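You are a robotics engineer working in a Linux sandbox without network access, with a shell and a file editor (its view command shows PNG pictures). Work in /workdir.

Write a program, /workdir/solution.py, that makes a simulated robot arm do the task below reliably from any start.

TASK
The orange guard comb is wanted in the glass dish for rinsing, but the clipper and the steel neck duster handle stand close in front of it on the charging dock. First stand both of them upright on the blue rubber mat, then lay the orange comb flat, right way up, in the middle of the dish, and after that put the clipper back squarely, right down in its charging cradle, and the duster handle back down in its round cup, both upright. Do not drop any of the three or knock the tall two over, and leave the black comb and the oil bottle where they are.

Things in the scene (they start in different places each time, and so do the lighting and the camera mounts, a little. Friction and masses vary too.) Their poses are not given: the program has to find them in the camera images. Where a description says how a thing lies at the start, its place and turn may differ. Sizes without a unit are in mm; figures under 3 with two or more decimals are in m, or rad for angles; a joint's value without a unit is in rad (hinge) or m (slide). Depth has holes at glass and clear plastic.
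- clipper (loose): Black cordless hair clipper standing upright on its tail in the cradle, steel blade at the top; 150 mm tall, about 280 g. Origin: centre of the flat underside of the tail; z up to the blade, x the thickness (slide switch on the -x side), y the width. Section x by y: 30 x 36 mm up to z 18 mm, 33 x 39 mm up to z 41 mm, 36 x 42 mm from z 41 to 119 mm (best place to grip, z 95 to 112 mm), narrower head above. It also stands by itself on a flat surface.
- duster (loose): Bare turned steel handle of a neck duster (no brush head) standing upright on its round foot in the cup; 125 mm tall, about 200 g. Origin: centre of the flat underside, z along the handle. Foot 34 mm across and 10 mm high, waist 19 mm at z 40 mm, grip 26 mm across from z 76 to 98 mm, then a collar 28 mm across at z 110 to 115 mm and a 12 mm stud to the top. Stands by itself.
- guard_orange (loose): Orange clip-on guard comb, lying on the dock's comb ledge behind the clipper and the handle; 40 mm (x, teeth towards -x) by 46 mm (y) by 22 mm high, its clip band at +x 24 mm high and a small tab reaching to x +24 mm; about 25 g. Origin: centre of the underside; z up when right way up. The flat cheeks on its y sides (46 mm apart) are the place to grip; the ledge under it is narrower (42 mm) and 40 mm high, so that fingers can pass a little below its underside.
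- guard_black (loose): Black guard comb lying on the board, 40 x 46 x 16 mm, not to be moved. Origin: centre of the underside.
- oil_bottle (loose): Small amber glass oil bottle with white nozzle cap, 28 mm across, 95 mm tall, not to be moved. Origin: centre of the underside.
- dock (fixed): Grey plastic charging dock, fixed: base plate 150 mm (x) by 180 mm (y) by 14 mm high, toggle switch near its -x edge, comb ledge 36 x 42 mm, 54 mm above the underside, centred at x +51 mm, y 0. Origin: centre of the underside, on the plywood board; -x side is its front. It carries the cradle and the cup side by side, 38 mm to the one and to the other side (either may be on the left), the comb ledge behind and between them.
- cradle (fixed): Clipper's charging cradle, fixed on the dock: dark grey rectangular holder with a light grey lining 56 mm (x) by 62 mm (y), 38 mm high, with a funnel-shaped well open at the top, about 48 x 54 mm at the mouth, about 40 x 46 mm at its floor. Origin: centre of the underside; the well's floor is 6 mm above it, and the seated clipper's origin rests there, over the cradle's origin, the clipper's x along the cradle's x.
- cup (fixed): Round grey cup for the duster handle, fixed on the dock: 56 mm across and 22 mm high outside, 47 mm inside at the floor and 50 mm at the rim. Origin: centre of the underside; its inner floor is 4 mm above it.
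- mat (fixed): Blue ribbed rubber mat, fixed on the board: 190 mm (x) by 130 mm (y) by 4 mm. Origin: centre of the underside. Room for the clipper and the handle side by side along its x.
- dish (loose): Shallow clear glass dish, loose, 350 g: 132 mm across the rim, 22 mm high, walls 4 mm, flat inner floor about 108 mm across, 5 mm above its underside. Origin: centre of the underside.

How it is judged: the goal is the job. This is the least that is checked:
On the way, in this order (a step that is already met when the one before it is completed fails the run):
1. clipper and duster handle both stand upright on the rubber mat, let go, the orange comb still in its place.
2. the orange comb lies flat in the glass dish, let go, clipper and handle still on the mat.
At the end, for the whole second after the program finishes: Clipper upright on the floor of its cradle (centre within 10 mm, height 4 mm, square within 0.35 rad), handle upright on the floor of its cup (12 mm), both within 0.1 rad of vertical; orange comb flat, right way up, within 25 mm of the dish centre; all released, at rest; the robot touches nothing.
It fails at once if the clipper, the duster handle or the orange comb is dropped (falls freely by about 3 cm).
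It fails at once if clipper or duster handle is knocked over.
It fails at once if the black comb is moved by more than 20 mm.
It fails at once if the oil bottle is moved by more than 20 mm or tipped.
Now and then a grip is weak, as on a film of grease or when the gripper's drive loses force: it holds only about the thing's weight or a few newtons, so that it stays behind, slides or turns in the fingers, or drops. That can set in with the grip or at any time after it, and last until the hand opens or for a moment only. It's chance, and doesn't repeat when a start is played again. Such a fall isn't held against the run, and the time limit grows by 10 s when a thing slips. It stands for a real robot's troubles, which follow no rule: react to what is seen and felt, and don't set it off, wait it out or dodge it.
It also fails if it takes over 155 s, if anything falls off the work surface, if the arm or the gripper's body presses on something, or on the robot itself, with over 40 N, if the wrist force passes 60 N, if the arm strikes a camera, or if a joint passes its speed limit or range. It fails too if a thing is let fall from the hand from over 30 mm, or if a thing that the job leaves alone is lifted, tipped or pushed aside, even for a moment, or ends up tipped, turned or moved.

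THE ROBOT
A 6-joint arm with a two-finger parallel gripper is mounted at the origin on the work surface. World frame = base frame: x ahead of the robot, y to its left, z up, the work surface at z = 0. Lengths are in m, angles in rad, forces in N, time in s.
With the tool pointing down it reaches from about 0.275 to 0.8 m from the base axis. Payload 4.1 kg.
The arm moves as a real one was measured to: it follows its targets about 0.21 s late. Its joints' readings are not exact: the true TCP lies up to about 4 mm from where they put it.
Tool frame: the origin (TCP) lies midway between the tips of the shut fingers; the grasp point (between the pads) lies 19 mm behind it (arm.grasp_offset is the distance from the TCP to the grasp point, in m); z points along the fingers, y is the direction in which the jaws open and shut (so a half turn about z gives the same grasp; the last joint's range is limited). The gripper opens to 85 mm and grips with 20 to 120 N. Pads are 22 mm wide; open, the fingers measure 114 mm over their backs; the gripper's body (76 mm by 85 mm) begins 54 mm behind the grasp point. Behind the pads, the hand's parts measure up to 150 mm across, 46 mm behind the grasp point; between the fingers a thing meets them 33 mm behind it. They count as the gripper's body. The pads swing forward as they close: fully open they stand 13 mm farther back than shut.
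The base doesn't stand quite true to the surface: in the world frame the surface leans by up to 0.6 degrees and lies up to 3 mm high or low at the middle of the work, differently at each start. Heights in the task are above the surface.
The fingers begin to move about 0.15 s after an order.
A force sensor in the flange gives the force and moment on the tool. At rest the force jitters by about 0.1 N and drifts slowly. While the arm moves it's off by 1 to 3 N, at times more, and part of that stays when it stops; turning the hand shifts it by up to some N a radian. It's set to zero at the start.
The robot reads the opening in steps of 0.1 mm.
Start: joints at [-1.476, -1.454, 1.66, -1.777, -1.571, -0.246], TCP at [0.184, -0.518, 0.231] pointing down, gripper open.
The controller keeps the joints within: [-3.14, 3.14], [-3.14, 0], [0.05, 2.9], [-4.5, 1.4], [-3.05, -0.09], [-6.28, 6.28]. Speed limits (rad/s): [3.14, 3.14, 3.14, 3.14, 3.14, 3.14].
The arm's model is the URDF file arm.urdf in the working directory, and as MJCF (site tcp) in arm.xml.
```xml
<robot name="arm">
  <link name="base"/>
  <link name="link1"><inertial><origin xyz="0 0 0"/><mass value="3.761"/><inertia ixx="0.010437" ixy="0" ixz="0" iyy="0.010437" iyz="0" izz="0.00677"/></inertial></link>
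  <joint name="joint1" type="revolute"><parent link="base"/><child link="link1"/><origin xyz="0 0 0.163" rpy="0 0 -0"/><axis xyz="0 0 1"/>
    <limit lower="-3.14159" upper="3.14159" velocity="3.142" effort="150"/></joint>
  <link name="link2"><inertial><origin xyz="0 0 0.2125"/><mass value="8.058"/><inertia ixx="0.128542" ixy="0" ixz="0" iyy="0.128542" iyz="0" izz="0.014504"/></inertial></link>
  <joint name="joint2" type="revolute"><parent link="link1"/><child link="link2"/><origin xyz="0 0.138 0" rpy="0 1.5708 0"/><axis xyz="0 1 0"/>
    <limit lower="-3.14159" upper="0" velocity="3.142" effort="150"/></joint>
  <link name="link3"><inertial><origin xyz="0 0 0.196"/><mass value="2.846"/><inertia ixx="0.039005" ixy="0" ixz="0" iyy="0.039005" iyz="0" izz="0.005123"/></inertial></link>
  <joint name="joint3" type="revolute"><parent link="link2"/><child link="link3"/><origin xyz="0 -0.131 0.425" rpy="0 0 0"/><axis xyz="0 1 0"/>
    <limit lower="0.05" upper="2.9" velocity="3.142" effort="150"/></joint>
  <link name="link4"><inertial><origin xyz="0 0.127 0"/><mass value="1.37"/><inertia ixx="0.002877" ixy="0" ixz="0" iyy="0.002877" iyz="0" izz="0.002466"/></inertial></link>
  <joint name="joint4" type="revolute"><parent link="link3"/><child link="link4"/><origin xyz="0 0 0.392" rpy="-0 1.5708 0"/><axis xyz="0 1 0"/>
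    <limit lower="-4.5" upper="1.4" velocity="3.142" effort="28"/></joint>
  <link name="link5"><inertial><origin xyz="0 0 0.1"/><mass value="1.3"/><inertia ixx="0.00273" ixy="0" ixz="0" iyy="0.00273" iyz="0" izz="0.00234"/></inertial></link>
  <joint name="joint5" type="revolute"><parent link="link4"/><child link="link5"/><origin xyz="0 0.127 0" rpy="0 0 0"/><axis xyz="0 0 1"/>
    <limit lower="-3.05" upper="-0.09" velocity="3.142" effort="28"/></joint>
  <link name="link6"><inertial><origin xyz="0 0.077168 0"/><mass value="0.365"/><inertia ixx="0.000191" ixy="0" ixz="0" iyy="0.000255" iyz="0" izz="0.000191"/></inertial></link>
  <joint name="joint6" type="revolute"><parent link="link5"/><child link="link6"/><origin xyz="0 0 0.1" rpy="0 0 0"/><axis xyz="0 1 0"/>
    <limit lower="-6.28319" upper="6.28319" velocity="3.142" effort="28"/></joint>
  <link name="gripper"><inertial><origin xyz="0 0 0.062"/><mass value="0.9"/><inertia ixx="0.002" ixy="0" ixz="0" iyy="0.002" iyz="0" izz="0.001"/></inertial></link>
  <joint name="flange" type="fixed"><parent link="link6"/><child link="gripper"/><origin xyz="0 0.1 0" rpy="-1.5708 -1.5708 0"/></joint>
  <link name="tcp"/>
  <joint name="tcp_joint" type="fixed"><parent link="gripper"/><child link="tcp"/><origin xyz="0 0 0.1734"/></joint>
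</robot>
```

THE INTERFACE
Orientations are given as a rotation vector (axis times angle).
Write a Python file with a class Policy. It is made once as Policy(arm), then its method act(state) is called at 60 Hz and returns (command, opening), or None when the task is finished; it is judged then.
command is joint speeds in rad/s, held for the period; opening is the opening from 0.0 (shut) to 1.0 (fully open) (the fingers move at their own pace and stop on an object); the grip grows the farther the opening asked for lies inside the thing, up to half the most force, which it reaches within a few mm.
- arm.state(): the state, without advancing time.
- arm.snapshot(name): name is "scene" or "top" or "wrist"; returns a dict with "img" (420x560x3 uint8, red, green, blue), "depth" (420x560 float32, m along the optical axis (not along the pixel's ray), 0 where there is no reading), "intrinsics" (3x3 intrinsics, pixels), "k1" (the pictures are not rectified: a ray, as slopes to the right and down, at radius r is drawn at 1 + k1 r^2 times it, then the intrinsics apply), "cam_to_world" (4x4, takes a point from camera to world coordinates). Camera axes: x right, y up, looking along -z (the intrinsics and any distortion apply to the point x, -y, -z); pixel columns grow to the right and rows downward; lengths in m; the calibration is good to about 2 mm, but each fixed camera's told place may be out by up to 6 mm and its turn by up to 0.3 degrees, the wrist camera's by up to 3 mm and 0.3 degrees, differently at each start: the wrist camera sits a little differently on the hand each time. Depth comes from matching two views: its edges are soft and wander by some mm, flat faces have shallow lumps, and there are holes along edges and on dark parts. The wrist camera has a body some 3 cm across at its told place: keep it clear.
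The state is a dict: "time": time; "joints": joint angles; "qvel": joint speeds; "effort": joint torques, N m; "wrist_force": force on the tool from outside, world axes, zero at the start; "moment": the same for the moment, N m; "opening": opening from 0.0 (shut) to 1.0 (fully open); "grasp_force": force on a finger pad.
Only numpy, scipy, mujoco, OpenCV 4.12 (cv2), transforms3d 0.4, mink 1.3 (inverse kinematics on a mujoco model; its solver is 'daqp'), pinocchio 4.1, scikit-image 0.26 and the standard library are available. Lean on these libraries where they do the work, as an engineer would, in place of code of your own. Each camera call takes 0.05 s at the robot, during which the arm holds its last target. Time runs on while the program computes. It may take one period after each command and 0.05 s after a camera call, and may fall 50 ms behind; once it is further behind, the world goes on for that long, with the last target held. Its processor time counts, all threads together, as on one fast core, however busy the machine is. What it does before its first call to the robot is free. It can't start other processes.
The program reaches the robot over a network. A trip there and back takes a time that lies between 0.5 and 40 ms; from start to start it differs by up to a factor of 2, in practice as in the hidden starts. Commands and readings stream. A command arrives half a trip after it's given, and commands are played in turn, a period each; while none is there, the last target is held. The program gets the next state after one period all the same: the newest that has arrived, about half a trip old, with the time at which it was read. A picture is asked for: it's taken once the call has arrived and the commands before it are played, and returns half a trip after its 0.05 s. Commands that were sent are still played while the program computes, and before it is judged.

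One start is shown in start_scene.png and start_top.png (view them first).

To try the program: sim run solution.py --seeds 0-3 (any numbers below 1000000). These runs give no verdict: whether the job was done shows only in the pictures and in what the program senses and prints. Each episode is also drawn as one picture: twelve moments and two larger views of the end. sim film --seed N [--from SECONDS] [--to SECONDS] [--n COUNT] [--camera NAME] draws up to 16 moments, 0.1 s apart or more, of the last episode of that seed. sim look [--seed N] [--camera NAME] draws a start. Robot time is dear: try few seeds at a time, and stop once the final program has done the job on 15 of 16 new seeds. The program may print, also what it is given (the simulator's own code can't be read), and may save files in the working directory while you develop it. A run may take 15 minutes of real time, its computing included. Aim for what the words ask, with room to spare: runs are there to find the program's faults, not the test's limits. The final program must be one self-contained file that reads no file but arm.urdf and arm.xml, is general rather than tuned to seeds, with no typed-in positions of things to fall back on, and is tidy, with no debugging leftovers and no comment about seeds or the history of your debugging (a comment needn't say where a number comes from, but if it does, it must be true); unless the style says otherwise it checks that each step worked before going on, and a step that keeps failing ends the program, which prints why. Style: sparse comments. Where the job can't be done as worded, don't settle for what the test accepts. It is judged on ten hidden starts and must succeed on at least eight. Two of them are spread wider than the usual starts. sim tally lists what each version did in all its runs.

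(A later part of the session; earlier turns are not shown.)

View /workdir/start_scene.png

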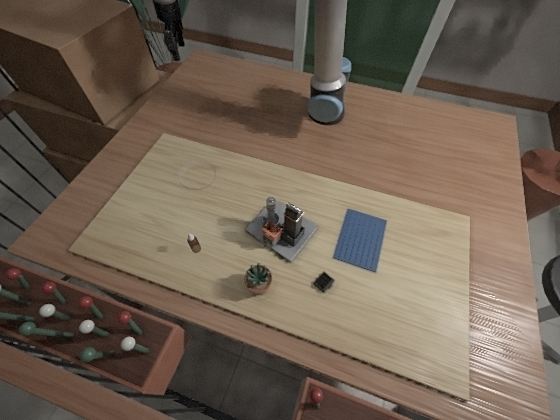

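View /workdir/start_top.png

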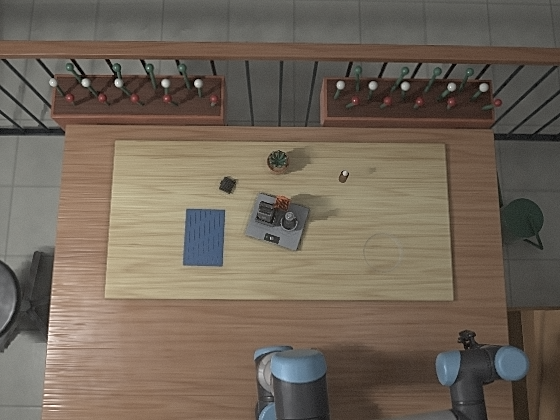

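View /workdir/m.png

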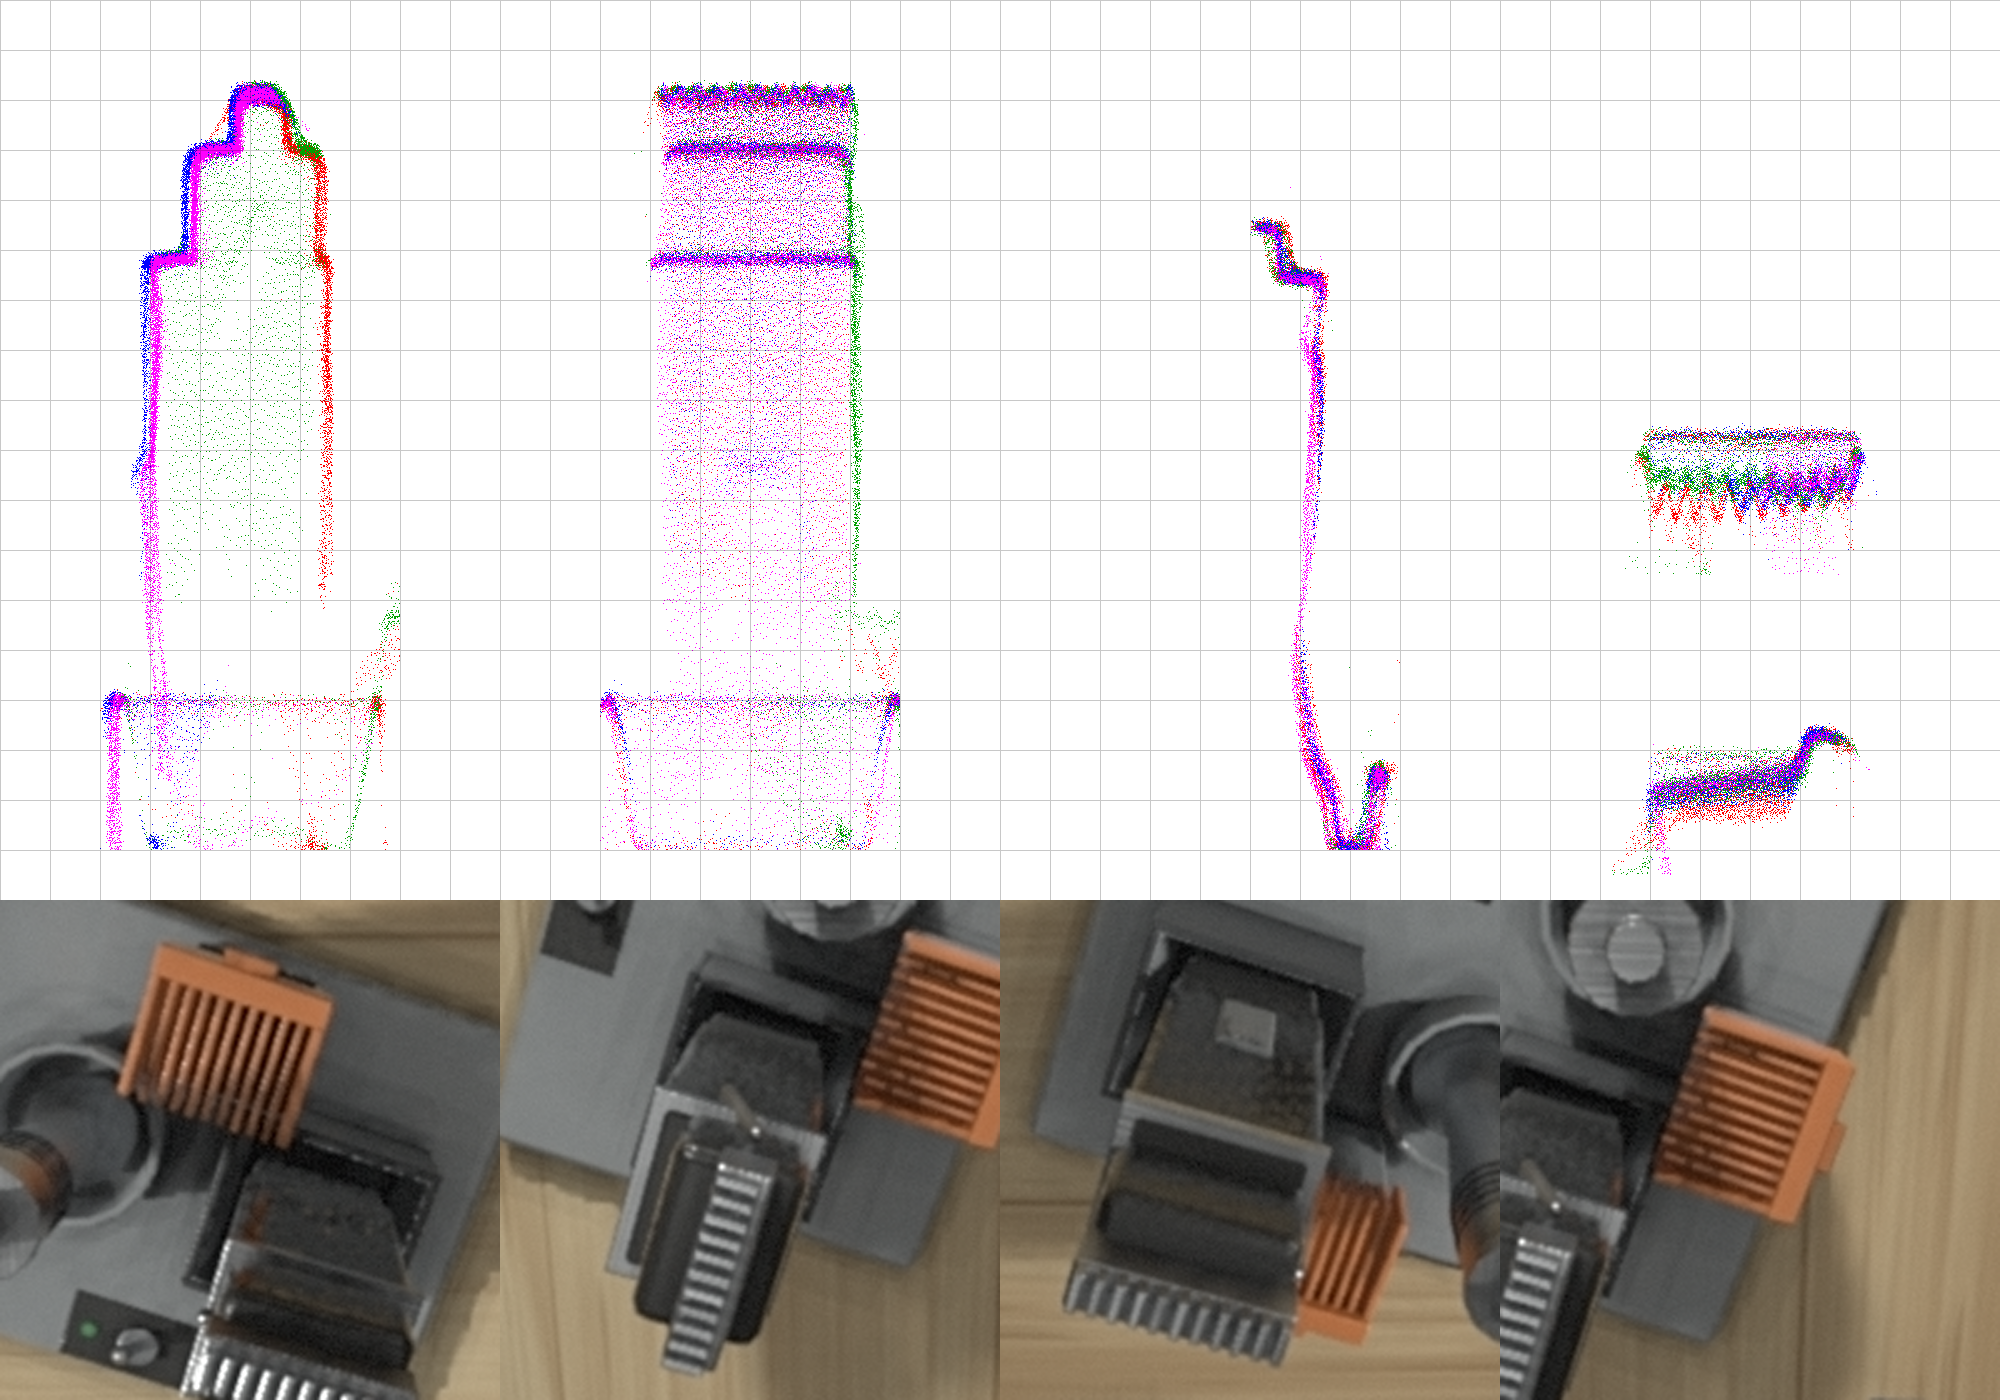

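```bash
cd /workdir; cat > solution.py <<'E'
"""Clear the charging dock, lay the orange comb in the glass dish, put the tall things back.

Hand poses are (x, y, z, yaw, pitch): the jaw axis stays level and pitch turns about it.
Poses of things are 4x4 matrices. Skills are generators that yield joint speeds.
"""
from dataclasses import dataclass

import cv2
import mink
import mujoco
import numpy as np
from scipy import ndimage
from scipy.optimize import least_squares
from scipy.spatial.transform import Rotation
from skimage.graph import route_through_array

cv2.setNumThreads(1)

DT = 1 / 60
LAG = 0.35
STROKE = 0.085
JOINT_SPEED = 2.6
JOINT_LOW = np.array([-3.14, -3.14, 0.05, -4.5, -3.05, -6.28])
JOINT_HIGH = np.array([3.14, 0.0, 2.9, 1.4, -0.09, 6.28])
METRIC = np.array([1, 1, 1, 0.22, 0.3])  # path length per metre and per radian
TRAVEL = 0.205  # height at which the empty hand clears everything
ATTEMPTS = 5
UP = np.array([0.0, 0.0, 1.0])

CELL = 0.003
GRID_ORIGIN = np.array([0.2, -0.7])
GRID_SHAPE = (234, 467)
GRID = GRID_ORIGIN + CELL * np.moveaxis(np.indices(GRID_SHAPE), 0, -1)


class Failure(Exception):
    pass


# Geometry

def pose(position, yaw=0.0, pitch=0.0):
    T = np.eye(4)
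    T[:3, :3] = Rotation.from_euler("ZY", [yaw, pitch]).as_matrix()
    T[:3, 3] = position
    return T


def hand_pose(p):
    return pose(p[:3], p[3], p[4]) @ np.diag([1.0, -1.0, -1.0, 1.0])


def apply(T, points):
    return np.asarray(points) @ T[:3, :3].T + T[:3, 3]


def local(T, points):
    return (points - T[:3, 3]) @ T[:3, :3]


def heading(v):
    return np.arctan2(v[1], v[0])


def tilt(T):
    return np.arccos(np.clip(T[2, 2], -1, 1))


def nearest(angle, to, period=2 * np.pi):
    return angle - period * np.round((angle - to) / period)


def cells(points):
    ij = np.round((points[..., :2] - GRID_ORIGIN) / CELL).astype(int)
    return tuple(np.clip(ij[..., k], 0, GRID_SHAPE[k] - 1) for k in (0, 1))


def raster(points, values):
    grid = np.zeros(GRID_SHAPE, np.float32)
    np.maximum.at(grid, cells(points), np.float32(values))
    return grid


def footprint(x0, x1, half_y, yaw):
    n = int(np.hypot(max(-x0, x1), half_y) / CELL) + 1
    xy = CELL * np.moveaxis(np.mgrid[-n:n + 1, -n:n + 1], 0, -1) @ pose(0, yaw)[:2, :2]
    return np.uint8((xy[..., 0] >= x0) & (xy[..., 0] <= x1) & (abs(xy[..., 1]) <= half_y))


def disc(radius):
    n = 2 * int(round(radius / CELL)) + 1
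    return cv2.getStructuringElement(cv2.MORPH_ELLIPSE, (n, n))


def largest_blob(mask):
    labels, n = ndimage.label(mask)
    return labels == 1 + np.argmax(np.bincount(labels.ravel(), minlength=2)[1:])


def rectangle(points):
    """Centre, direction of the long side, and (long, short) size of the tightest rectangle."""
    centre, size, angle = cv2.minAreaRect(np.float32(points[:, :2] * 1000))
    angle = np.radians(angle + (90 if size[0] < size[1] else 0))
    return np.array(centre) / 1000, angle, np.sort(size)[::-1] / 1000


def thin(points, count):
    return points[::max(1, len(points) // count)]


def boxes(*rows):
    """Distance to a union of boxes, each given as (x0, x1, half y, z0, z1) in mm."""
    x0, x1, y, z0, z1 = np.array(rows).T / 1000
    centre = np.c_[x0 + x1, 0 * y, z0 + z1] / 2
    half = np.c_[x1 - x0, 2 * y, z1 - z0] / 2

    def distance(p):
        q = abs(p[:, None] - centre) - half
        return (np.linalg.norm(np.maximum(q, 0), axis=2) + np.minimum(q.max(2), 0)).min(1)
    return distance


def turned(*outline):
    """Distance to a surface of revolution, its outline given as (radius, z) in mm."""
    corners = np.array(outline) / 1000
    start, edge = corners[:-1], np.diff(corners, axis=0)

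    def distance(p):
        q = np.c_[np.hypot(p[:, 0], p[:, 1]), p[:, 2]][:, None] - start
        t = np.clip((q * edge).sum(2) / (edge * edge).sum(1), 0, 1)
        return np.linalg.norm(q - t[..., None] * edge, axis=2).min(1)
    return distance


def fit(distance, points, guess, centre, stiffness=0.002):
    """Fit a shape's pose to points; `stiffness` holds its rotation near the guess."""
    points, pivot = thin(points, 400), apply(guess, centre)

    def moved(x):
        T = guess.copy()
        T[:3, :3] = Rotation.from_rotvec(x[3:]).as_matrix() @ guess[:3, :3]
        T[:3, 3] = pivot + x[:3] - T[:3, :3] @ centre
        return T

    def residual(x):
        return np.r_[distance(local(moved(x), points)), stiffness * x[3:]]

    x = np.zeros(6)
    for scale in (0.005, 0.001):
        x = least_squares(residual, x, loss="cauchy", f_scale=scale, max_nfev=15, ftol=1e-3,
                          x_scale=[1, 1, 1, 20, 20, 20]).x
    return moved(x), np.mean(abs(residual(x)[:-3]) < 0.0025)


@dataclass(eq=False)
class Thing:
    name: str
    distance: object
    size: tuple
    grip_height: float  # of the grasp point, in the thing's frame
    grip_width: float
    jaw_yaw: float  # of the hand, from the thing's x
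    pose: np.ndarray = None

    @property
    def centre(self):
        return UP * self.size[2] / 2

    def solid(self, T):
        """Points that fill the thing's bounding box at pose T."""
        axes = [np.linspace(-s / 2, s / 2, int(s / 0.002) + 1) for s in self.size]
        return apply(T, np.stack(np.meshgrid(*axes), -1).reshape(-1, 3) + self.centre)


CLIPPER = boxes((-15, 15, 18, 0, 60), (-16.5, 16.5, 19.5, 18, 60), (-18, 18, 21, 41, 119),
                (-10, 16, 19, 100, 140), (-1, 9, 20.5, 120, 151))
DUSTER = turned((0, 0), (17, 0), (17, 10), (12, 20), (9.5, 40), (13, 76), (13, 98), (12, 106),
                (14, 110), (14, 115), (6, 115), (6, 125), (0, 125))
COMB = boxes((-20, 20, 23, 0, 14), (11, 20, 23, 0, 24))


# Perception

class View:
    """One picture, as points in the world."""
    rays = {}

    def __init__(self, name, shot, shift=0.0):
        depth, T = shot["depth"], shot["cam_to_world"]
        if name not in self.rays:
            uv = np.float32(np.indices(depth.shape)[::-1].reshape(2, -1).T[:, None])
            xy = cv2.undistortPoints(uv, shot["intrinsics"], np.array([shot["k1"], 0, 0, 0]))
            xy = xy.reshape(*depth.shape, 2)
            self.rays[name] = np.dstack([xy[..., 0], -xy[..., 1], -np.ones_like(depth)])
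        self.origin = T[:3, 3] + shift
        self.direction = self.rays[name] @ T[:3, :3].T
        self.points = self.origin + self.direction * depth[..., None]
        self.hole = depth == 0
        window = np.ones((3, 3), np.uint8)
        step = cv2.dilate(depth, window) - cv2.erode(np.where(self.hole, 9, depth), window)
        self.firm = ~self.hole & (step < 0.03 * depth)
        hue, saturation, value = cv2.split(cv2.cvtColor(shot["img"], cv2.COLOR_RGB2HSV))
        self.orange = (hue >= 3) & (hue <= 15) & (saturation > 125) & (value > 45)
        self.blue = (hue > 95) & (hue < 125) & (saturation > 70)
        self.grey = saturation < 55

    def on_plane(self, mask, plane, height):
        """Where the masked pixels' rays meet the level `height` above a plane."""
        normal, d = np.r_[-plane[:2], 1], self.direction[mask]
        return self.origin + d * ((plane[2] + height - self.origin @ normal) / (d @ normal))[:, None]


def above(plane, points):
    return points[..., 2] - points[..., :2] @ plane[:2] - plane[2]


def in_reach(points):
    return (points[..., 0] > 0.28) & (np.hypot(points[..., 0], points[..., 1]) < 0.85)


def fit_plane(points):
    """The dominant, nearly level plane z = a x + b y + c."""
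    points = thin(points, 6000)
    plane = np.array([0, 0, np.median(points[:, 2])])
    for band in (0.006, 0.005, 0.004, 0.003, 0.003, 0.002):
        near = points[abs(above(plane, points)) < band]
        plane = np.linalg.lstsq(np.c_[near[:, :2], np.ones(len(near))], near[:, 2], rcond=None)[0]
    return plane


def board_near(view, xy, radius):
    near = np.linalg.norm(view.points[..., :2] - xy, axis=2) < radius
    return fit_plane(view.points[near & view.firm & ~view.grey & ~view.blue])


def find_mat(view, board):
    mask = view.blue & (abs(above(board, view.points)) < 0.03) & in_reach(view.points)
    mask = largest_blob(ndimage.binary_closing(mask, iterations=2))
    if mask.sum() < 300:
        raise Failure("the mat is not to be seen")
    centre, yaw, size = rectangle(view.on_plane(mask, board, 0.004))
    if abs(size - [0.19, 0.13]).max() > 0.025:
        raise Failure("the mat is partly hidden")
    return centre, yaw


def find_dish(views, board, near=None):
    """The dish's wall leaves a ring of holes in the depth."""
    r = CELL * np.hypot(*np.mgrid[-30:31, -30:31])
    ring, rest = abs(r - 0.061) < 0.006, (r < 0.04) | (abs(r - 0.083) < 0.005)
    kernel = np.float32(ring / ring.sum() - 0.5 * rest / rest.sum())
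    score = 0
    for view in views:
        holes = view.on_plane(ndimage.binary_opening(view.hole, np.ones((2, 1)))
                              | ndimage.binary_opening(view.hole, np.ones((1, 2))), board, 0.012)
        marked = cv2.dilate(raster(holes[in_reach(holes)], 1), disc(CELL))
        score = score + cv2.filter2D(marked, -1, kernel) / len(views)
    if near is not None:
        score[np.linalg.norm(GRID - near, axis=2) > 0.04] = 0
    if score.max() < 0.25:
        raise Failure("the dish is not to be seen")
    return GRID[largest_blob(score > 0.93 * score.max())].mean(0)


def find_plate(view, near):
    """Centre and yaw of the dock's base plate, and the board's plane around it."""
    board = board_near(view, near, 0.17)
    height = above(board, view.points)
    close = view.firm & (np.linalg.norm(view.points[..., :2] - near, axis=2) < 0.15)
    plate = ndimage.binary_opening(close & view.grey & (abs(height - 0.014) < 0.003))
    plate &= largest_blob(ndimage.binary_dilation(plate | close & (height > 0.014), iterations=3))
    if plate.sum() < 3000:
        raise Failure("the dock is not to be seen")
    centre, yaw, size = rectangle(view.points[plate])
    if abs(size - [0.18, 0.15]).max() > 0.012:
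        raise Failure("the dock's plate does not have the right size")
    return centre, yaw + np.pi / 2, board


# Motion

class Arm:
    """Streams joint speeds so that the joint targets follow hand paths."""

    def __init__(self):
        model = mujoco.MjModel.from_xml_path("arm.xml")
        self.config = mink.Configuration(model)
        self.task = mink.FrameTask("tcp", "site", 1.0, 0.3)
        self.opening = 1.0
        self.state = self.q = self.target = None
        self.forces = []

    def sense(self, state):
        self.state = state
        self.forces = self.forces[-59:] + [state["wrist_force"]]
        if self.q is None:
            self.q = np.array(state["joints"])
            T = self.measured()
            self.target = np.r_[T[:3, 3], heading(T[:, 0]), 0]

    def measured(self):
        self.config.update(self.state["joints"])
        return self.config.get_transform_frame_to_world("tcp", "site").as_matrix()

    def force(self, samples=8):
        return np.mean(self.forces[-samples:], axis=0)

    @property
    def gap(self):
        return self.state["opening"] * STROKE

    def solve(self, p, q, iterations=2):
        self.config.update(q)
        self.task.set_target(mink.SE3.from_matrix(hand_pose(p)))
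        for _ in range(iterations):
            step = mink.solve_ik(self.config, [self.task], 1.0, "daqp", 1e-6)
            self.config.integrate_inplace(step, 1.0)
        return self.config.q

    def step(self, p):
        q = np.clip(self.solve(p, self.q), JOINT_LOW + 0.02, JOINT_HIGH - 0.02)
        n = int(abs(q - self.q).max() / DT / JOINT_SPEED) + 1
        if n > 10:
            raise Failure("the path leaves the arm's reach")
        speed = (q - self.q) / (n * DT)
        self.q, self.target = q, np.array(p)
        for _ in range(n):
            yield speed

    def wait(self, seconds=LAG):
        for _ in range(int(seconds / DT)):
            yield np.zeros(6)

    def follow(self, *waypoints, speed=0.4, accel=0.9, rounding=0.008, stop=None):
        """Run through waypoints, corners rounded. Brakes and returns False if `stop` fires."""
        path = np.array([self.target, *waypoints]) * METRIC
        arc = np.r_[0, np.cumsum(np.linalg.norm(np.diff(path, axis=0), axis=1))]
        if arc[-1] < 1e-4:
            return True
        s = np.linspace(0, arc[-1], int(arc[-1] / 0.001) + 5)
        path = np.column_stack([np.interp(s, arc, column) for column in path.T])
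        path = ndimage.gaussian_filter1d(np.pad(path, ((60, 60), (0, 0)), "reflect", reflect_type="odd"),
                                         rounding / 0.001, axis=0)[60:-60]
        edge = np.diff(path, axis=0)
        ds = np.linalg.norm(edge, axis=1) + 1e-9
        bend = np.linalg.norm(np.diff(edge / ds[:, None], axis=0), axis=1) / ds[1:]
        limit = np.r_[0, np.minimum(speed ** 2, accel / (bend + 1e-9)), 0]
        ramp = 2 * accel * np.r_[0, np.cumsum(ds)]
        v = np.sqrt(np.minimum(np.minimum.accumulate(limit - ramp) + ramp,
                               np.minimum.accumulate((limit + ramp)[::-1])[::-1] - ramp).clip(0))
        times = np.r_[0, np.cumsum(2 * ds / (v[1:] + v[:-1]))]
        t, rate, stopped = 0.0, 1.0, False
        while t < times[-1] and rate > 0:
            stopped = stopped or bool(stop and stop())
            rate -= 0.12 * stopped
            t += max(rate, 0) * DT
            yield from self.step(np.array([np.interp(t, times, c) for c in path.T]) / METRIC)
        return not stopped

    def set_gap(self, gap, speed):
        while abs(gap / STROKE - self.opening) > 1e-6:
            most = speed * DT / STROKE
            self.opening += np.clip(gap / STROKE - self.opening, -most, most)
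            yield np.zeros(6)


# The job

class Policy:
    def __init__(self, arm):
        self.robot = arm
        self.arm = Arm()
        self.clipper = Thing("clipper", CLIPPER, (0.036, 0.042, 0.15), 0.114, 0.036, np.pi / 2)
        self.duster = Thing("duster handle", DUSTER, (0.03, 0.03, 0.125), 0.088, 0.026, np.pi / 2)
        self.comb = Thing("orange comb", COMB, (0.04, 0.046, 0.024), 0.019, 0.046, 0.0)
        self.things = (self.clipper, self.duster, self.comb)
        self.camera_shift = np.zeros(3)
        self.script = self.run()

    def act(self, state):
        self.arm.sense(state)
        try:
            return next(self.script), float(np.clip(self.arm.opening, 0, 1))
        except StopIteration:
            print("Done.")
        except Failure as reason:
            print(f"Stopped: {reason}.")
        return None

    def run(self):
        yield from self.survey()
        clipper, duster, comb = self.things
        for thing, spot in zip((clipper, duster), self.mat_spots()):
            yield from self.transfer(thing, spot, 0.018)
        yield from self.transfer(comb, self.dish, 0.015)
        yield from self.transfer(clipper, self.cradle, 0.007, square=True)
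        yield from self.transfer(duster, self.cup, 0.009)

    # Looking

    def note(self, *words):
        print(f"{self.arm.state['time']:6.1f}", *words)

    def look(self, settle=LAG):
        yield from self.arm.wait(settle)
        hand = self.arm.measured()
        view = View("wrist", self.robot.snapshot("wrist"), hand[:3, :3] @ self.camera_shift)
        view.hand = hand
        view.in_hand = local(hand, view.points)
        view.firm_all = view.firm
        view.firm = view.firm & (view.in_hand[..., 2] > 0.004)
        return view

    def look_down(self, xy, height, yaw):
        """Take a picture with the wrist camera aimed at a place on the board."""
        aim = 0.072 - 0.28 * (height + 0.11)
        spot = xy - aim * np.array([np.cos(yaw), np.sin(yaw)])
        spot *= min(1, 0.75 / np.linalg.norm(spot))
        yield from self.travel(np.r_[spot, self.level(xy) + height, yaw, 0])
        return (yield from self.look())

    def level(self, xy):
        return self.board @ [xy[0], xy[1], 1]

    def survey(self):
        scene, top = (View(name, self.robot.snapshot(name)) for name in ("scene", "top"))
        seen = ~scene.hole & in_reach(scene.points)
        points = scene.points[seen]
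        rough = np.percentile(points[points[:, 2] > -0.03, 2], 70)
        self.board = fit_plane(points[points[:, 2] > rough - 0.006])
        height = above(self.board, scene.points)
        raised = ndimage.binary_opening(seen & (height > 0.009) & (height < 0.2))
        dock = largest_blob(ndimage.binary_opening(raised & scene.grey))
        if dock.sum() < 100:
            raise Failure("the dock is not to be seen")
        dock = rectangle(scene.points[dock])[0]
        mat, mat_yaw = find_mat(top, self.board)
        dish = find_dish((scene, top), self.board)
        clutter = raster(scene.points[raised], height[raised])

        # Visit the places in the order of their bearing, then calibrate over the dock.
        found = {}
        for name, xy in sorted((("mat", mat), ("dish", dish)), key=lambda item: heading(item[1])):
            found[name] = yield from self.look_down(xy, 0.25, heading(xy))
            if len(found) == 1:
                found["dock"] = yield from self.look_down(dock, 0.25, heading(dock))
        view = found["mat"]
        plane = board_near(view, mat, 0.16)
        mat, mat_yaw = find_mat(view, plane)
        self.mat = pose(np.r_[mat, plane @ [*mat, 1] + 0.004], mat_yaw)
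        view = found["dish"]
        plane = board_near(view, dish, 0.1)
        dish = find_dish([view], plane, dish)
        self.dish = pose(np.r_[dish, plane @ [*dish, 1] + 0.005])

        first = found["dock"]
        centre, yaw, _ = find_plate(first, dock)
        second = yield from self.look_down(centre, 0.25, heading(dock) + np.pi * 0.9)
        centre2, yaw2, plane = find_plate(second, centre)
        turn = (first.hand - second.hand)[:2, :2]
        self.camera_shift[:2] = np.linalg.solve(turn, centre2 - centre)
        if np.linalg.norm(self.camera_shift) > 0.01:
            raise Failure("the two views of the dock disagree")
        centre += first.hand[:2, :3] @ self.camera_shift
        for place, name in ((self.mat, "mat"), (self.dish, "dish")):
            place[:3, 3] += found[name].hand[:3, :3] @ self.camera_shift
        yaw = (yaw + nearest(yaw2, yaw, np.pi)) / 2
        self.dock = pose(np.r_[centre, plane @ [*centre, 1]], yaw)
        anchors = np.array([self.dock[:3, 3], self.mat[:3, 3] - 0.004 * UP, self.dish[:3, 3] - 0.005 * UP])
        weak = 0.05 * np.eye(2, 3)
        self.board = np.linalg.lstsq(np.r_[np.c_[anchors[:, :2], np.ones(3)], weak],
                                     np.r_[anchors[:, 2], weak @ self.board], rcond=None)[0]
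        self.read_dock((first, second))
        self.map_fixtures(clutter)
        self.note("shift", self.camera_shift, "dock", self.dock[:3, 3], yaw, "mat", mat, self.mat[:3, 3], "dish", self.dish[:3, 3], self.board)

    def read_dock(self, views):
        """Find which way the dock faces and on which side the cradle is."""
        def points(mask):
            p = np.vstack([v.points[v.firm & mask(v)] + v.hand[:3, :3] @ self.camera_shift for v in views])
            p = local(self.dock, p)
            return p[(abs(p[:, :2]) < 0.08).all(1) & (p[:, 2] > 0.055)]

        orange = points(lambda v: v.orange)
        if len(orange) < 100:
            raise Failure("the orange comb is not on the dock")
        if np.median(orange[:, 0]) < 0:
            self.dock = self.dock @ pose(0, np.pi)
        tall = points(lambda v: ~v.orange)
        blade = tall[tall[:, 2] > 0.153]
        if len(blade) < 50:
            raise Failure("the clipper is not on the dock")
        side = np.sign(np.median(blade[:, 1]))
        self.cradle = self.dock @ pose([0.004, 0.038 * side, 0.020])
        self.cup = self.dock @ pose([0.004, -0.038 * side, 0.018])
        self.clipper.pose, self.duster.pose = self.cradle, self.cup
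        self.comb.pose = self.dock @ pose([0.051, 0, 0.054])

    def map_fixtures(self, clutter):
        """Height map, above the board, of all that stays where it is."""
        def inside(T, half_x, half_y):
            return (abs((GRID - T[:2, 3]) @ T[:2, :2]) < [half_x, half_y]).all(2)

        def distance(T):
            return np.linalg.norm(GRID - T[:2, 3], axis=2)

        clutter[inside(self.dock, 0.095, 0.11) | inside(self.mat, 0.095, 0.065)] = 0
        self.fixtures = cv2.dilate(clutter, disc(0.012))
        for mask, height in (
                (inside(self.mat, 0.095, 0.065), 0.004),
                (distance(self.dish) < 0.066, 0.005),
                (abs(distance(self.dish) - 0.061) < 0.008, 0.022),
                (inside(self.dock, 0.078, 0.093), 0.014),
                (inside(self.dock @ pose([-0.058, 0, 0]), 0.014, 0.014), 0.032),
                (distance(self.cup) < 0.031, 0.036),
                (inside(self.cradle, 0.031, 0.034), 0.052),
                (inside(self.dock @ pose([0.051, 0, 0]), 0.02, 0.023), 0.054)):
            self.fixtures[mask] = np.maximum(self.fixtures[mask], height)

    def obstacles(self, besides):
        heights = self.fixtures.copy()
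        for other in self.things:
            if other is not besides:
                solid = other.solid(other.pose)
                heights = np.maximum(heights, raster(solid, above(self.board, solid)))
        return heights

    def loose_points(self, thing, view, mask):
        """The points that neither the fixtures nor the other things account for."""
        points = view.points[mask & view.orange if thing is self.comb else mask]
        points = points[above(self.board, points) > self.fixtures[cells(points)] + 0.005]
        points = thin(points, 6000)
        for other in self.things:
            if other is not thing and thing is not self.comb:
                points = points[other.distance(local(other.pose, points)) > 0.01]
        return points

    def match(self, thing, points, guess, within=0.02):
        points = points[thing.distance(local(guess, points)) < within]
        if len(points) < 60:
            return None
        if thing is self.comb:
            centre, yaw, size = rectangle(points)
            yaw = nearest(yaw, heading(guess[:, 0]), np.pi / 2)
            T = pose(np.r_[centre, np.percentile(points[:, 2], 95) - 0.0235], yaw)
            self.note("comb size", size, "rel", local(guess, T[:3, 3]), yaw - heading(guess[:, 0]), len(points))
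            return T
        T, share = fit(thing.distance, points, guess, thing.centre)
        self.note("fit", thing.name, len(points), round(share, 2), "rel", local(guess, T[:3, 3]), "top", local(guess, apply(T, UP * thing.grip_height)), "rot", Rotation.from_matrix(guess[:3, :3].T @ T[:3, :3]).as_rotvec())
        return T if share > 0.7 else None

    def locate(self, thing):
        view = yield from self.look()
        T = self.match(thing, self.loose_points(thing, view, view.firm), thing.pose)
        if T is None:
            raise Failure(f"the {thing.name} is lost")
        thing.pose = T

    def look_in_hand(self, thing, held):
        view = yield from self.look()
        p = view.in_hand
        between = (abs(p[..., 1]) < self.arm.gap / 2 - 0.003) & (p[..., 2] > -0.055)
        points = self.loose_points(thing, view, view.firm | view.firm_all & between)
        T = self.match(thing, points, view.hand @ held)
        return None if T is None else np.linalg.inv(view.hand) @ T

    # Handling

    def mat_spots(self):
        spots = [self.mat @ pose([x, 0, 0]) for x in (-0.053, 0.053)]
        return sorted(spots, key=lambda T: -np.linalg.norm(T[:2, 3] - self.dock[:2, 3]))

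    def travel(self, goal):
        here = self.arm.target
        safe = self.level(goal) + TRAVEL
        lift = np.r_[here[:2], max(here[2], safe), here[3:]]
        over = np.r_[goal[:2], max(goal[2], safe), goal[3:]]
        middle = (lift + over) / 2
        middle[:2] *= max(1, 0.36 / np.linalg.norm(middle[:2]))
        yield from self.arm.follow(lift, middle, over, goal, speed=0.5, accel=1.2)

    def grasp_pose(self, thing):
        T = thing.pose
        yaw = heading(T[:, 0]) + thing.jaw_yaw
        point = apply(T, UP * thing.grip_height)
        yaw = nearest(yaw, 0.7 * heading(point) + 0.3 * self.arm.target[3], np.pi)
        return np.r_[point - self.robot.grasp_offset * UP, yaw, 0]

    def hover(self, thing):
        p = self.grasp_pose(thing)
        p[2] = self.level(p) + TRAVEL
        self.arm.opening = 1.0
        yield from self.travel(p)
        yield from self.locate(thing)

    def pick(self, thing):
        arm = self.arm
        grasp = self.grasp_pose(thing)
        arm.opening = (thing.grip_width + 0.028) / STROKE
        over = np.r_[grasp[:2], arm.target[2] - 0.01, grasp[3:]]
        yield from arm.follow(over, grasp, speed=0.15, accel=0.6)
        yield from arm.wait(0.25)
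        self.unloaded = arm.force()
        yield from arm.set_gap(thing.grip_width - 0.005, 0.06)
        arm.opening = 0.0
        yield from arm.wait(0.45)
        self.note("gripped", arm.gap, arm.state["grasp_force"], arm.force() - self.unloaded)
        return np.linalg.inv(hand_pose(arm.target)) @ thing.pose

    def route(self, thing, held, goal):
        """A low path for the loaded hand that goes around tall things."""
        start = self.arm.target
        heights = self.obstacles(thing)
        drop = start[2] - thing.solid(hand_pose(start) @ held)[:, 2].min()
        radius = np.hypot(*thing.size[:2]) / 2
        need = cv2.dilate(heights, disc(radius + 0.008)).clip(0.016) + drop
        for yaw in np.linspace(start[3], goal[3], 1 + int(abs(goal[3] - start[3]) / 0.2)):
            for x0, x1, y, z in ((-0.025, 0.025, 0.055, 0), (-0.046, 0.046, 0.075, 0.055),
                                 (-0.046, 0.1, 0.04, 0.11)):
                need = np.maximum(need, cv2.dilate(heights, footprint(x0, x1, y, yaw)) - z)
        need += 0.012
        extra = cv2.dilate(need - need.min(), disc(0.009))
        cost = 1 + 40 * ndimage.gaussian_filter(extra, 2) + 100 * (np.linalg.norm(GRID, axis=2) < 0.3)
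        ends = [tuple(map(int, cells(p))) for p in (start, goal)]
        xy = GRID[tuple(np.array(route_through_array(cost, *ends)[0]).T)]
        xy = np.r_[[start[:2]], xy, [goal[:2]]]
        xy = ndimage.gaussian_filter1d(np.pad(xy, ((30, 30), (0, 0)), "reflect", reflect_type="odd"),
                                       6, axis=0)[30:-30]
        arc = np.r_[0, np.cumsum(np.linalg.norm(np.diff(xy, axis=0), axis=1))]
        z = ndimage.maximum_filter1d(need[cells(xy)], 5) + xy @ self.board[:2] + self.board[2]
        z = (z - 0.7 * abs(arc[:, None] - arc)).max(1)
        return np.c_[xy, z, start[3:] + np.outer(arc / arc[-1], goal[3:] - start[3:])]

    def touch_down(self, goal):
        arm = self.arm
        near = goal + [0, 0, 0.007, 0, 0]
        yield from arm.follow(np.r_[goal[:2], arm.target[2], goal[3:]], near, speed=0.08, accel=0.5, rounding=0.002)
        yield from arm.wait(0.3)
        rest = arm.force()[2]
        while arm.target[2] > goal[2] - 0.01 and arm.force(2)[2] - rest < 2.0:
            yield from arm.step(arm.target - [0, 0, 0.01 * DT, 0, 0])
        z = arm.measured()[2, 3]
        self.note("touch", z - goal[2], arm.target[2] - z)
        yield from arm.follow(np.r_[arm.target[:2], z, arm.target[3:]], accel=2)
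        yield from arm.wait(0.3)
        self.note("rest", arm.force() - [0, 0, rest])

    def transfer(self, thing, place, tolerance, square=False):
        arm = self.arm
        yield from self.hover(thing)
        held = yield from self.pick(thing)
        self.note("picked", thing.name)
        def placing():
            T = hand_pose(arm.target) @ held
            turn = nearest(heading(place[:, 0]) - heading(T[:, 0]), 0) if square else 0
            offset = apply(pose(0, turn), arm.target[:3] - T[:3, 3])
            return np.r_[place[:3, 3] + offset, arm.target[3] + turn, 0]
        goal = placing()
        path = self.route(thing, held, goal)
        yield from arm.follow(path[0], speed=0.12, accel=0.5)
        seen = yield from self.look_in_hand(thing, held)
        self.note("lifted", arm.gap, arm.state["grasp_force"], arm.force() - self.unloaded)
        yield from arm.follow(*path, speed=0.25, accel=0.6)
        seen = yield from self.look_in_hand(thing, held)
        self.note("carried", arm.gap, arm.state["grasp_force"], arm.force() - self.unloaded)
        yield from self.touch_down(goal)
        thing.pose = hand_pose(arm.target) @ held
        arm.opening = arm.gap / STROKE
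        yield from arm.set_gap(thing.grip_width + 0.02, 0.05)
        yield from arm.wait(0.25)
        up = arm.target.copy()
        up[2] = self.level(up) + TRAVEL
        yield from arm.follow(up, speed=0.25, accel=0.7)
        arm.opening = 1.0
        yield from self.locate(thing)
        self.note("placed", thing.name, local(place, thing.pose[:3, 3]), tilt(thing.pose))
E
cat > devtail.py <<'E'

import pickle as _pk, time as _t
np.set_printoptions(precision=4,suppress=True,linewidth=200)
class _Rec:
    def __init__(s,a): s.a=a; s.grasp_offset=a.grasp_offset; s.shots=[]
    def state(s): return s.a.state()
    def snapshot(s,n):
        r=s.a.snapshot(n); s.shots.append((n,s.now['time'],r,s.now)); return r
_P=Policy
class Policy(_P):
    def __init__(s,a):
        s.rec=_Rec(a); s.L=[]; super().__init__(s.rec)
    def act(s,st):
        s.rec.now=st
        try: r=super().act(st)
        except Exception:
            import traceback; print(traceback.format_exc()); r=None
        s.L.append(np.r_[st['time'],s.arm.target,st['wrist_force'],st['moment'],st['opening']*85,st['grasp_force'],s.arm.opening*85,st['joints']])
        if r is None or (st['time']>153 and not hasattr(s,'dumped')):
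            s.dumped=1
            n=f'd/r_{_t.time():.2f}.pk'; print('LOG',n)
            _pk.dump(dict(L=np.array(s.L),shots=s.rec.shots,vars={k:v for k,v in vars(s).items() if isinstance(v,np.ndarray)}),open(n,'wb'))
        return r
E
cat > go.sh <<'E'
cat solution.py devtail.py > dev.py; sim run dev.py --seeds $1
E
time sh go.sh 0-1
```

```text
seed 0: ran (70.34 s)
  peaks (forces smoothed over 0.04 s; joint_speed as a share of its limit): {'wrist_N': 29.03, 'joint_speed': 0.67}
  printed:
       7.3 shift [ 0.0022 -0.0003  0.    ] dock [ 0.6245 -0.1001  0.012 ] 2.806339288184623 mat [0.4651 0.4158] [0.4665 0.4175 0.0192] dish [ 0.4267 -0.2535  0.0163] [-0.0013  0.0059  0.0133]
       8.8 fit clipper 3304 1.0 rel [0.0048 0.0014 0.0012] top [0.0002 0.0003 0.1151] rot [ 0.0088 -0.0405  0.0219]
      11.0 gripped 0.034682786885245905 60.02839744091034 [-0.169   0.1838  3.3447]
      11.0 picked clipper
      12.2 fit clipper 4636 1.0 rel [-0.0049 -0.0013 -0.0002] top [0.0006 0.0004 0.1137] rot [-0.0146  0.0476  0.0058]
      12.2 lifted 0.034682786885245905 59.89670276641846 [ 0.5601 -0.2101 -2.5188]
      16.0 fit clipper 7118 1.0 rel [-0.0029 -0.0009 -0.0003] top [0.001  0.0004 0.1136] rot [-0.0113  0.0341 -0.0001]
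      16.0 carried 0.034682786885245905 59.89923119544983 [ 0.5686  0.1713 -2.297 ]
      17.5 touch 0.0014003897204693944 -0.0019003897204691866
      17.9 rest [ -9.7752 -14.6732   4.7336]
      19.7 fit clipper 5664 1.0 rel [-0.0017  0.0001 -0.0004] top [-0.0003  0.0002  0.1136] rot [-0.0009  0.0128  0.0214]
      19.7 placed clipper [-0.0015  0.0008  0.0009] 0.028699371136507765
      21.6 fit duster handle 2373 0.99 rel [ 0.0002 -0.002   0.0004] top [ 0.0014 -0.0022  0.0884] rot [0.0024 0.0146 0.    ]
      24.0 gripped 0.024225000000000003 58.74371476993076 [-0.592  -0.2719  2.7455]
      24.0 picked duster handle
      25.2 fit duster handle 5107 1.0 rel [0.0014 0.0001 0.0001] top [0.0011 0.0001 0.0881] rot [ 0.0003 -0.0036  0.    ]
      25.2 lifted 0.024225000000000003 58.86668400651615 [ 0.1283 -0.3946 -2.5368]
      28.3 fit duster handle 5042 1.0 rel [ 0.0015  0.0001 -0.0001] top [0.0009 0.0001 0.0879] rot [-0.0006 -0.0068 -0.    ]
      28.3 carried 0.024225000000000003 58.87037451269862 [-0.1199 -0.2092 -2.328 ]
      29.9 touch 0.00025440736536065656 -0.0019210740320270703
      30.3 rest [ -8.4629 -14.1467   3.6244]
      32.2 fit duster handle 2662 1.0 rel [ 0.0002  0.0002 -0.0001] top [ 0.0006 -0.0001  0.0879] rot [0.0032 0.0054 0.    ]
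      32.2 placed duster handle [0.0002 0.0001 0.0002] 0.020756158185380336
      34.4 comb size [0.0511 0.0447] rel [-0.0034 -0.0014  0.0011] 0.039787360369675284 2344
      37.0 gripped 0.045802459016393446 1.084757186472416 [0.3547 0.3299 0.0747]
      37.0 picked orange comb
      37.7 comb size [0.0467 0.0418] rel [ 0.0035 -0.0009 -0.01  ] 0.005202564119771325 7689
      37.7 lifted 0.045802459016393446 0.9707135148346424 [ 0.0925 -0.2919 -0.8693]
      40.3 comb size [0.0451 0.0423] rel [ 0.0045 -0.001  -0.0131] -0.005370756435375379 7247
      40.3 carried 0.04355204918032787 63.28750133514404 [ 0.0751  0.1512 -0.6154]
      41.1 touch 0.008938669414888644 -0.0019386694148886413
      41.4 rest [ -6.1705  -2.957  -13.127 ]
      43.6 comb size [0.0451 0.0438] rel [ 0.0046 -0.0013 -0.013 ] 0.022180536612888213 1614
      43.6 placed orange comb [ 0.004  -0.0026 -0.0041] 0.0
      46.0 fit clipper 5616 1.0 rel [-0.0012 -0.0009  0.    ] top [-0.0002  0.0002  0.114 ] rot [-0.0103  0.0084 -0.0298]
      48.2 gripped 0.034682786885245905 59.55889821052551 [-1.0495 -0.162   3.762 ]
      48.2 picked clipper
      49.0 fit clipper 4705 1.0 rel [-0.0003 -0.0005 -0.0003] top [0.0009 0.0001 0.1137] rot [-0.0049  0.0106  0.0107]
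      49.0 lifted 0.034682786885245905 59.86117422580719 [ 0.3392 -0.31   -2.5336]
      52.8 fit clipper 7033 1.0 rel [-0.0001 -0.0004 -0.0003] top [0.0012 0.0001 0.1137] rot [-0.0043  0.0119  0.0083]
      52.8 carried 0.034682786885245905 59.87465858459473 [ 0.1042  0.0578 -2.6428]
      54.5 touch 0.0012495685483429608 -0.001916235215010026
      54.9 rest [ -7.862  -14.2792   3.9144]
      56.6 fit clipper 6648 1.0 rel [ 0.0028  0.     -0.0002] top [ 0.001  -0.0003  0.1138] rot [ 0.0034 -0.0155 -0.005 ]
      56.6 placed clipper [0.0028 0.     0.0011] 0.03491005842888219
      58.6 fit duster handle 2572 1.0 rel [ 0.0005  0.0001 -0.0002] top [-0.0006  0.0002  0.0878] rot [-0.0009 -0.0124 -0.    ]
      61.1 gripped 0.024225000000000003 58.803872323005635 [-0.7794  0.2246  2.6293]
      61.1 picked duster handle
      61.9 fit duster handle 10093 1.0 rel [ 0.0012 -0.0002  0.    ] top [0.001 0.    0.088] rot [-0.0028 -0.0025 -0.    ]
      61.9 lifted 0.024225000000000003 58.86317604896249 [-0.1852  0.5111 -2.0644]
      65.1 fit duster handle 10196 1.0 rel [ 0.001  -0.0003  0.0001] top [ 0.001  -0.      0.0881] rot [-0.0031  0.0004 -0.    ]
      65.1 carried 0.024225000000000003 58.872990339768876 [-0.2794  0.3613 -1.6482]
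      66.7 touch 0.0005839259693666554 -0.0019172593026997448
      67.1 rest [ -8.1513 -14.1249   3.4277]
      69.0 fit duster handle 2358 1.0 rel [ 0.0003 -0.0004 -0.0001] top [ 0.0006 -0.0003  0.0879] rot [-0.0012  0.004   0.    ]
      69.0 placed duster handle [ 0.0003 -0.0004  0.0005] 0.012137311543858902
    Done.
    LOG d/r_1799215709.63.pk
seed 1: ran (68.33 s)
  peaks (forces smoothed over 0.04 s; joint_speed as a share of its limit): {'wrist_N': 13.01, 'joint_speed': 0.78}
  printed:
       7.0 shift [0.0021 0.0018 0.    ] dock [0.485  0.1171 0.0103] 3.4554214872365208 mat [ 0.4957 -0.3444] [ 0.4964 -0.3471  0.0148] dish [0.4548 0.3694 0.0158] [-0.0065 -0.0004  0.0138]
       8.4 fit clipper 3247 1.0 rel [ 0.0072 -0.0011  0.0012] top [ 0.0033 -0.0006  0.1151] rot [-0.0038 -0.0341 -0.039 ]
      10.6 gripped 0.034682786885245905 60.10486543178558 [-1.112  -0.4548  3.9713]
      10.6 picked clipper
      11.8 fit clipper 4480 1.0 rel [-0.006   0.0002 -0.0002] top [-0.0007  0.0004  0.1137] rot [-0.0017  0.0462  0.013 ]
      11.8 lifted 0.034682786885245905 59.85146641731262 [-0.0686 -0.5344 -3.1454]
      14.8 fit clipper 6757 1.0 rel [-0.0053  0.0001 -0.0002] top [-0.0005  0.0003  0.1137] rot [-0.0022  0.0424  0.0006]
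      14.8 carried 0.034682786885245905 59.86087203025818 [ 0.1968 -0.161  -2.7238]
      16.3 touch 0.00106336977683881 -0.0018967031101719128
      16.6 rest [-7.9252 10.2133  5.0482]
      18.5 fit clipper 5439 0.99 rel [-0.0025  0.0009 -0.0004] top [-0.0008  0.0002  0.1136] rot [ 0.0066  0.0146 -0.0351]
      18.5 placed clipper [0.0026 0.0003 0.0006] 0.020018481812840633
      20.4 fit duster handle 2297 0.99 rel [-0.0016 -0.0012  0.0004] top [ 0.0002 -0.0022  0.0883] rot [ 0.0112  0.0198 -0.    ]
      22.7 gripped 0.024225000000000003 58.508427377964836 [-1.0778 -0.0447  4.4056]
      22.7 picked duster handle
      23.9 fit duster handle 4876 1.0 rel [ 0.0012 -0.0006  0.0001] top [0.0001 0.0001 0.088 ] rot [-0.008  -0.0121 -0.    ]
      23.9 lifted 0.024225000000000003 58.86904890678579 [ 0.2167 -0.1084 -2.4654]
      27.3 fit duster handle 5103 1.0 rel [ 0.0012 -0.0007  0.    ] top [0.0002 0.0001 0.088 ] rot [-0.0095 -0.0112 -0.    ]
      27.3 carried 0.024225000000000003 58.87548456474178 [ 0.0514  0.1634 -2.4433]
      29.1 touch 0.0007807722355335639 -0.001947438902199991
      29.4 rest [-7.1515 10.3027  4.951 ]
      31.4 fit duster handle 2603 1.0 rel [ 0.0004 -0.0003 -0.0002] top [ 0.     -0.0002  0.0878] rot [-0.0009 -0.004  -0.    ]
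      31.4 placed duster handle [-0.0005  0.      0.0005] 0.018852712527785812
      33.4 comb size [0.0511 0.0442] rel [-0.0032 -0.0004  0.0006] 0.09051272281046885 2734
      36.1 gripped 0.044611065573770495 60.96024513244629 [-0.8226  0.4736  5.3755]
      36.1 picked orange comb
      36.7 comb size [0.0481 0.0388] rel [0.0033 0.0011 0.0002] -0.06476327025077178 8341
      36.7 lifted 0.044611065573770495 60.642467737197876 [-0.1202  0.4795 -0.5177]
      38.9 comb size [0.0476 0.0382] rel [ 0.0035  0.     -0.0049] -0.0005441926662156926 8012
      38.9 carried 0.04421393442622951 67.62869238853455 [ 0.3157  0.4021 -0.0874]
      39.9 touch 0.006284247220030438 -0.0019509138866970858
      40.3 rest [1.3956 8.9774 2.2783]
      42.5 comb size [0.0459 0.0441] rel [ 0.0018 -0.0008 -0.0058] 0.005198357289780187 2089
      42.5 placed orange comb [ 0.002  -0.      0.0005] 0.0
      45.0 fit clipper 5859 0.99 rel [-0.0003 -0.0005 -0.0002] top [ 0.0005 -0.0009  0.1138] rot [0.0037 0.0065 0.0557]
      47.3 gripped 0.034815163934426234 60.016103982925415 [-1.0255 -0.3466  3.1732]
      47.3 picked clipper
      48.1 fit clipper 5108 1.0 rel [-0.0009  0.0006 -0.0002] top [0.0001 0.0002 0.1138] rot [ 0.0033  0.009  -0.0116]
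      48.1 lifted 0.034682786885245905 59.7643768787384 [ 0.2835 -0.1358 -2.5519]
      51.0 fit clipper 7707 1.0 rel [0.0013 0.0005 0.    ] top [0.0004 0.0002 0.114 ] rot [ 0.0029 -0.0074 -0.0103]
      51.0 carried 0.034682786885245905 59.77510929107666 [ 0.3649  0.1617 -2.4188]
      52.8 touch 0.0011073942598088249 -0.001940727593142566
      53.2 rest [-0.0686  0.442   4.5956]
      54.9 fit clipper 6954 0.99 rel [ 0.0042 -0.0005  0.0001] top [0.0009 0.0003 0.1141] rot [-0.007  -0.0289  0.0028]
      54.9 placed clipper [ 0.0042 -0.0005  0.0013] 0.042254618480879004
      56.6 fit duster handle 2552 1.0 rel [0.0003 0.     0.    ] top [-0.0006  0.0008  0.088 ] rot [-0.0088 -0.0104  0.    ]
      59.1 gripped 0.025416393442622955 10.117662062693853 [0.4986 0.009  0.6616]
      59.1 picked duster handle
      59.9 fit duster handle 11066 1.0 rel [ 0.0004 -0.0014 -0.0027] top [-0.0001 -0.0012  0.0853] rot [-0.0016 -0.0064  0.    ]
      59.9 lifted 0.025284016393442625 10.056307778286282 [ 0.3351 -0.0733 -2.5164]
      63.4 fit duster handle 3669 1.0 rel [ 0.0004 -0.0011 -0.0026] top [-0.0001 -0.0013  0.0854] rot [ 0.0024 -0.0051  0.    ]
      63.4 carried 0.025284016393442625 10.057784360978985 [ 0.7546 -0.3071 -2.294 ]
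      64.8 touch 0.0031561154572709305 -0.001989448790604101
      65.1 rest [ 0.0836 -0.1209  1.366 ]
      67.0 fit duster handle 2369 0.99 rel [ 0.0003 -0.0019 -0.0027] top [ 0.001  -0.0013  0.0853] rot [-0.0065  0.0077  0.    ]
      67.0 placed duster handle [ 0.0003 -0.0019  0.0004] 0.01400076064386255
    Done.
    LOG d/r_1799215721.16.pk
seed 0 drawn, picture: /workdir/pics/film_7_0.png
seed 1 drawn, picture: /workdir/pics/film_7_1.png
2 run

real	4m5.190s
user	0m0.081s
sys	0m0.021s
```

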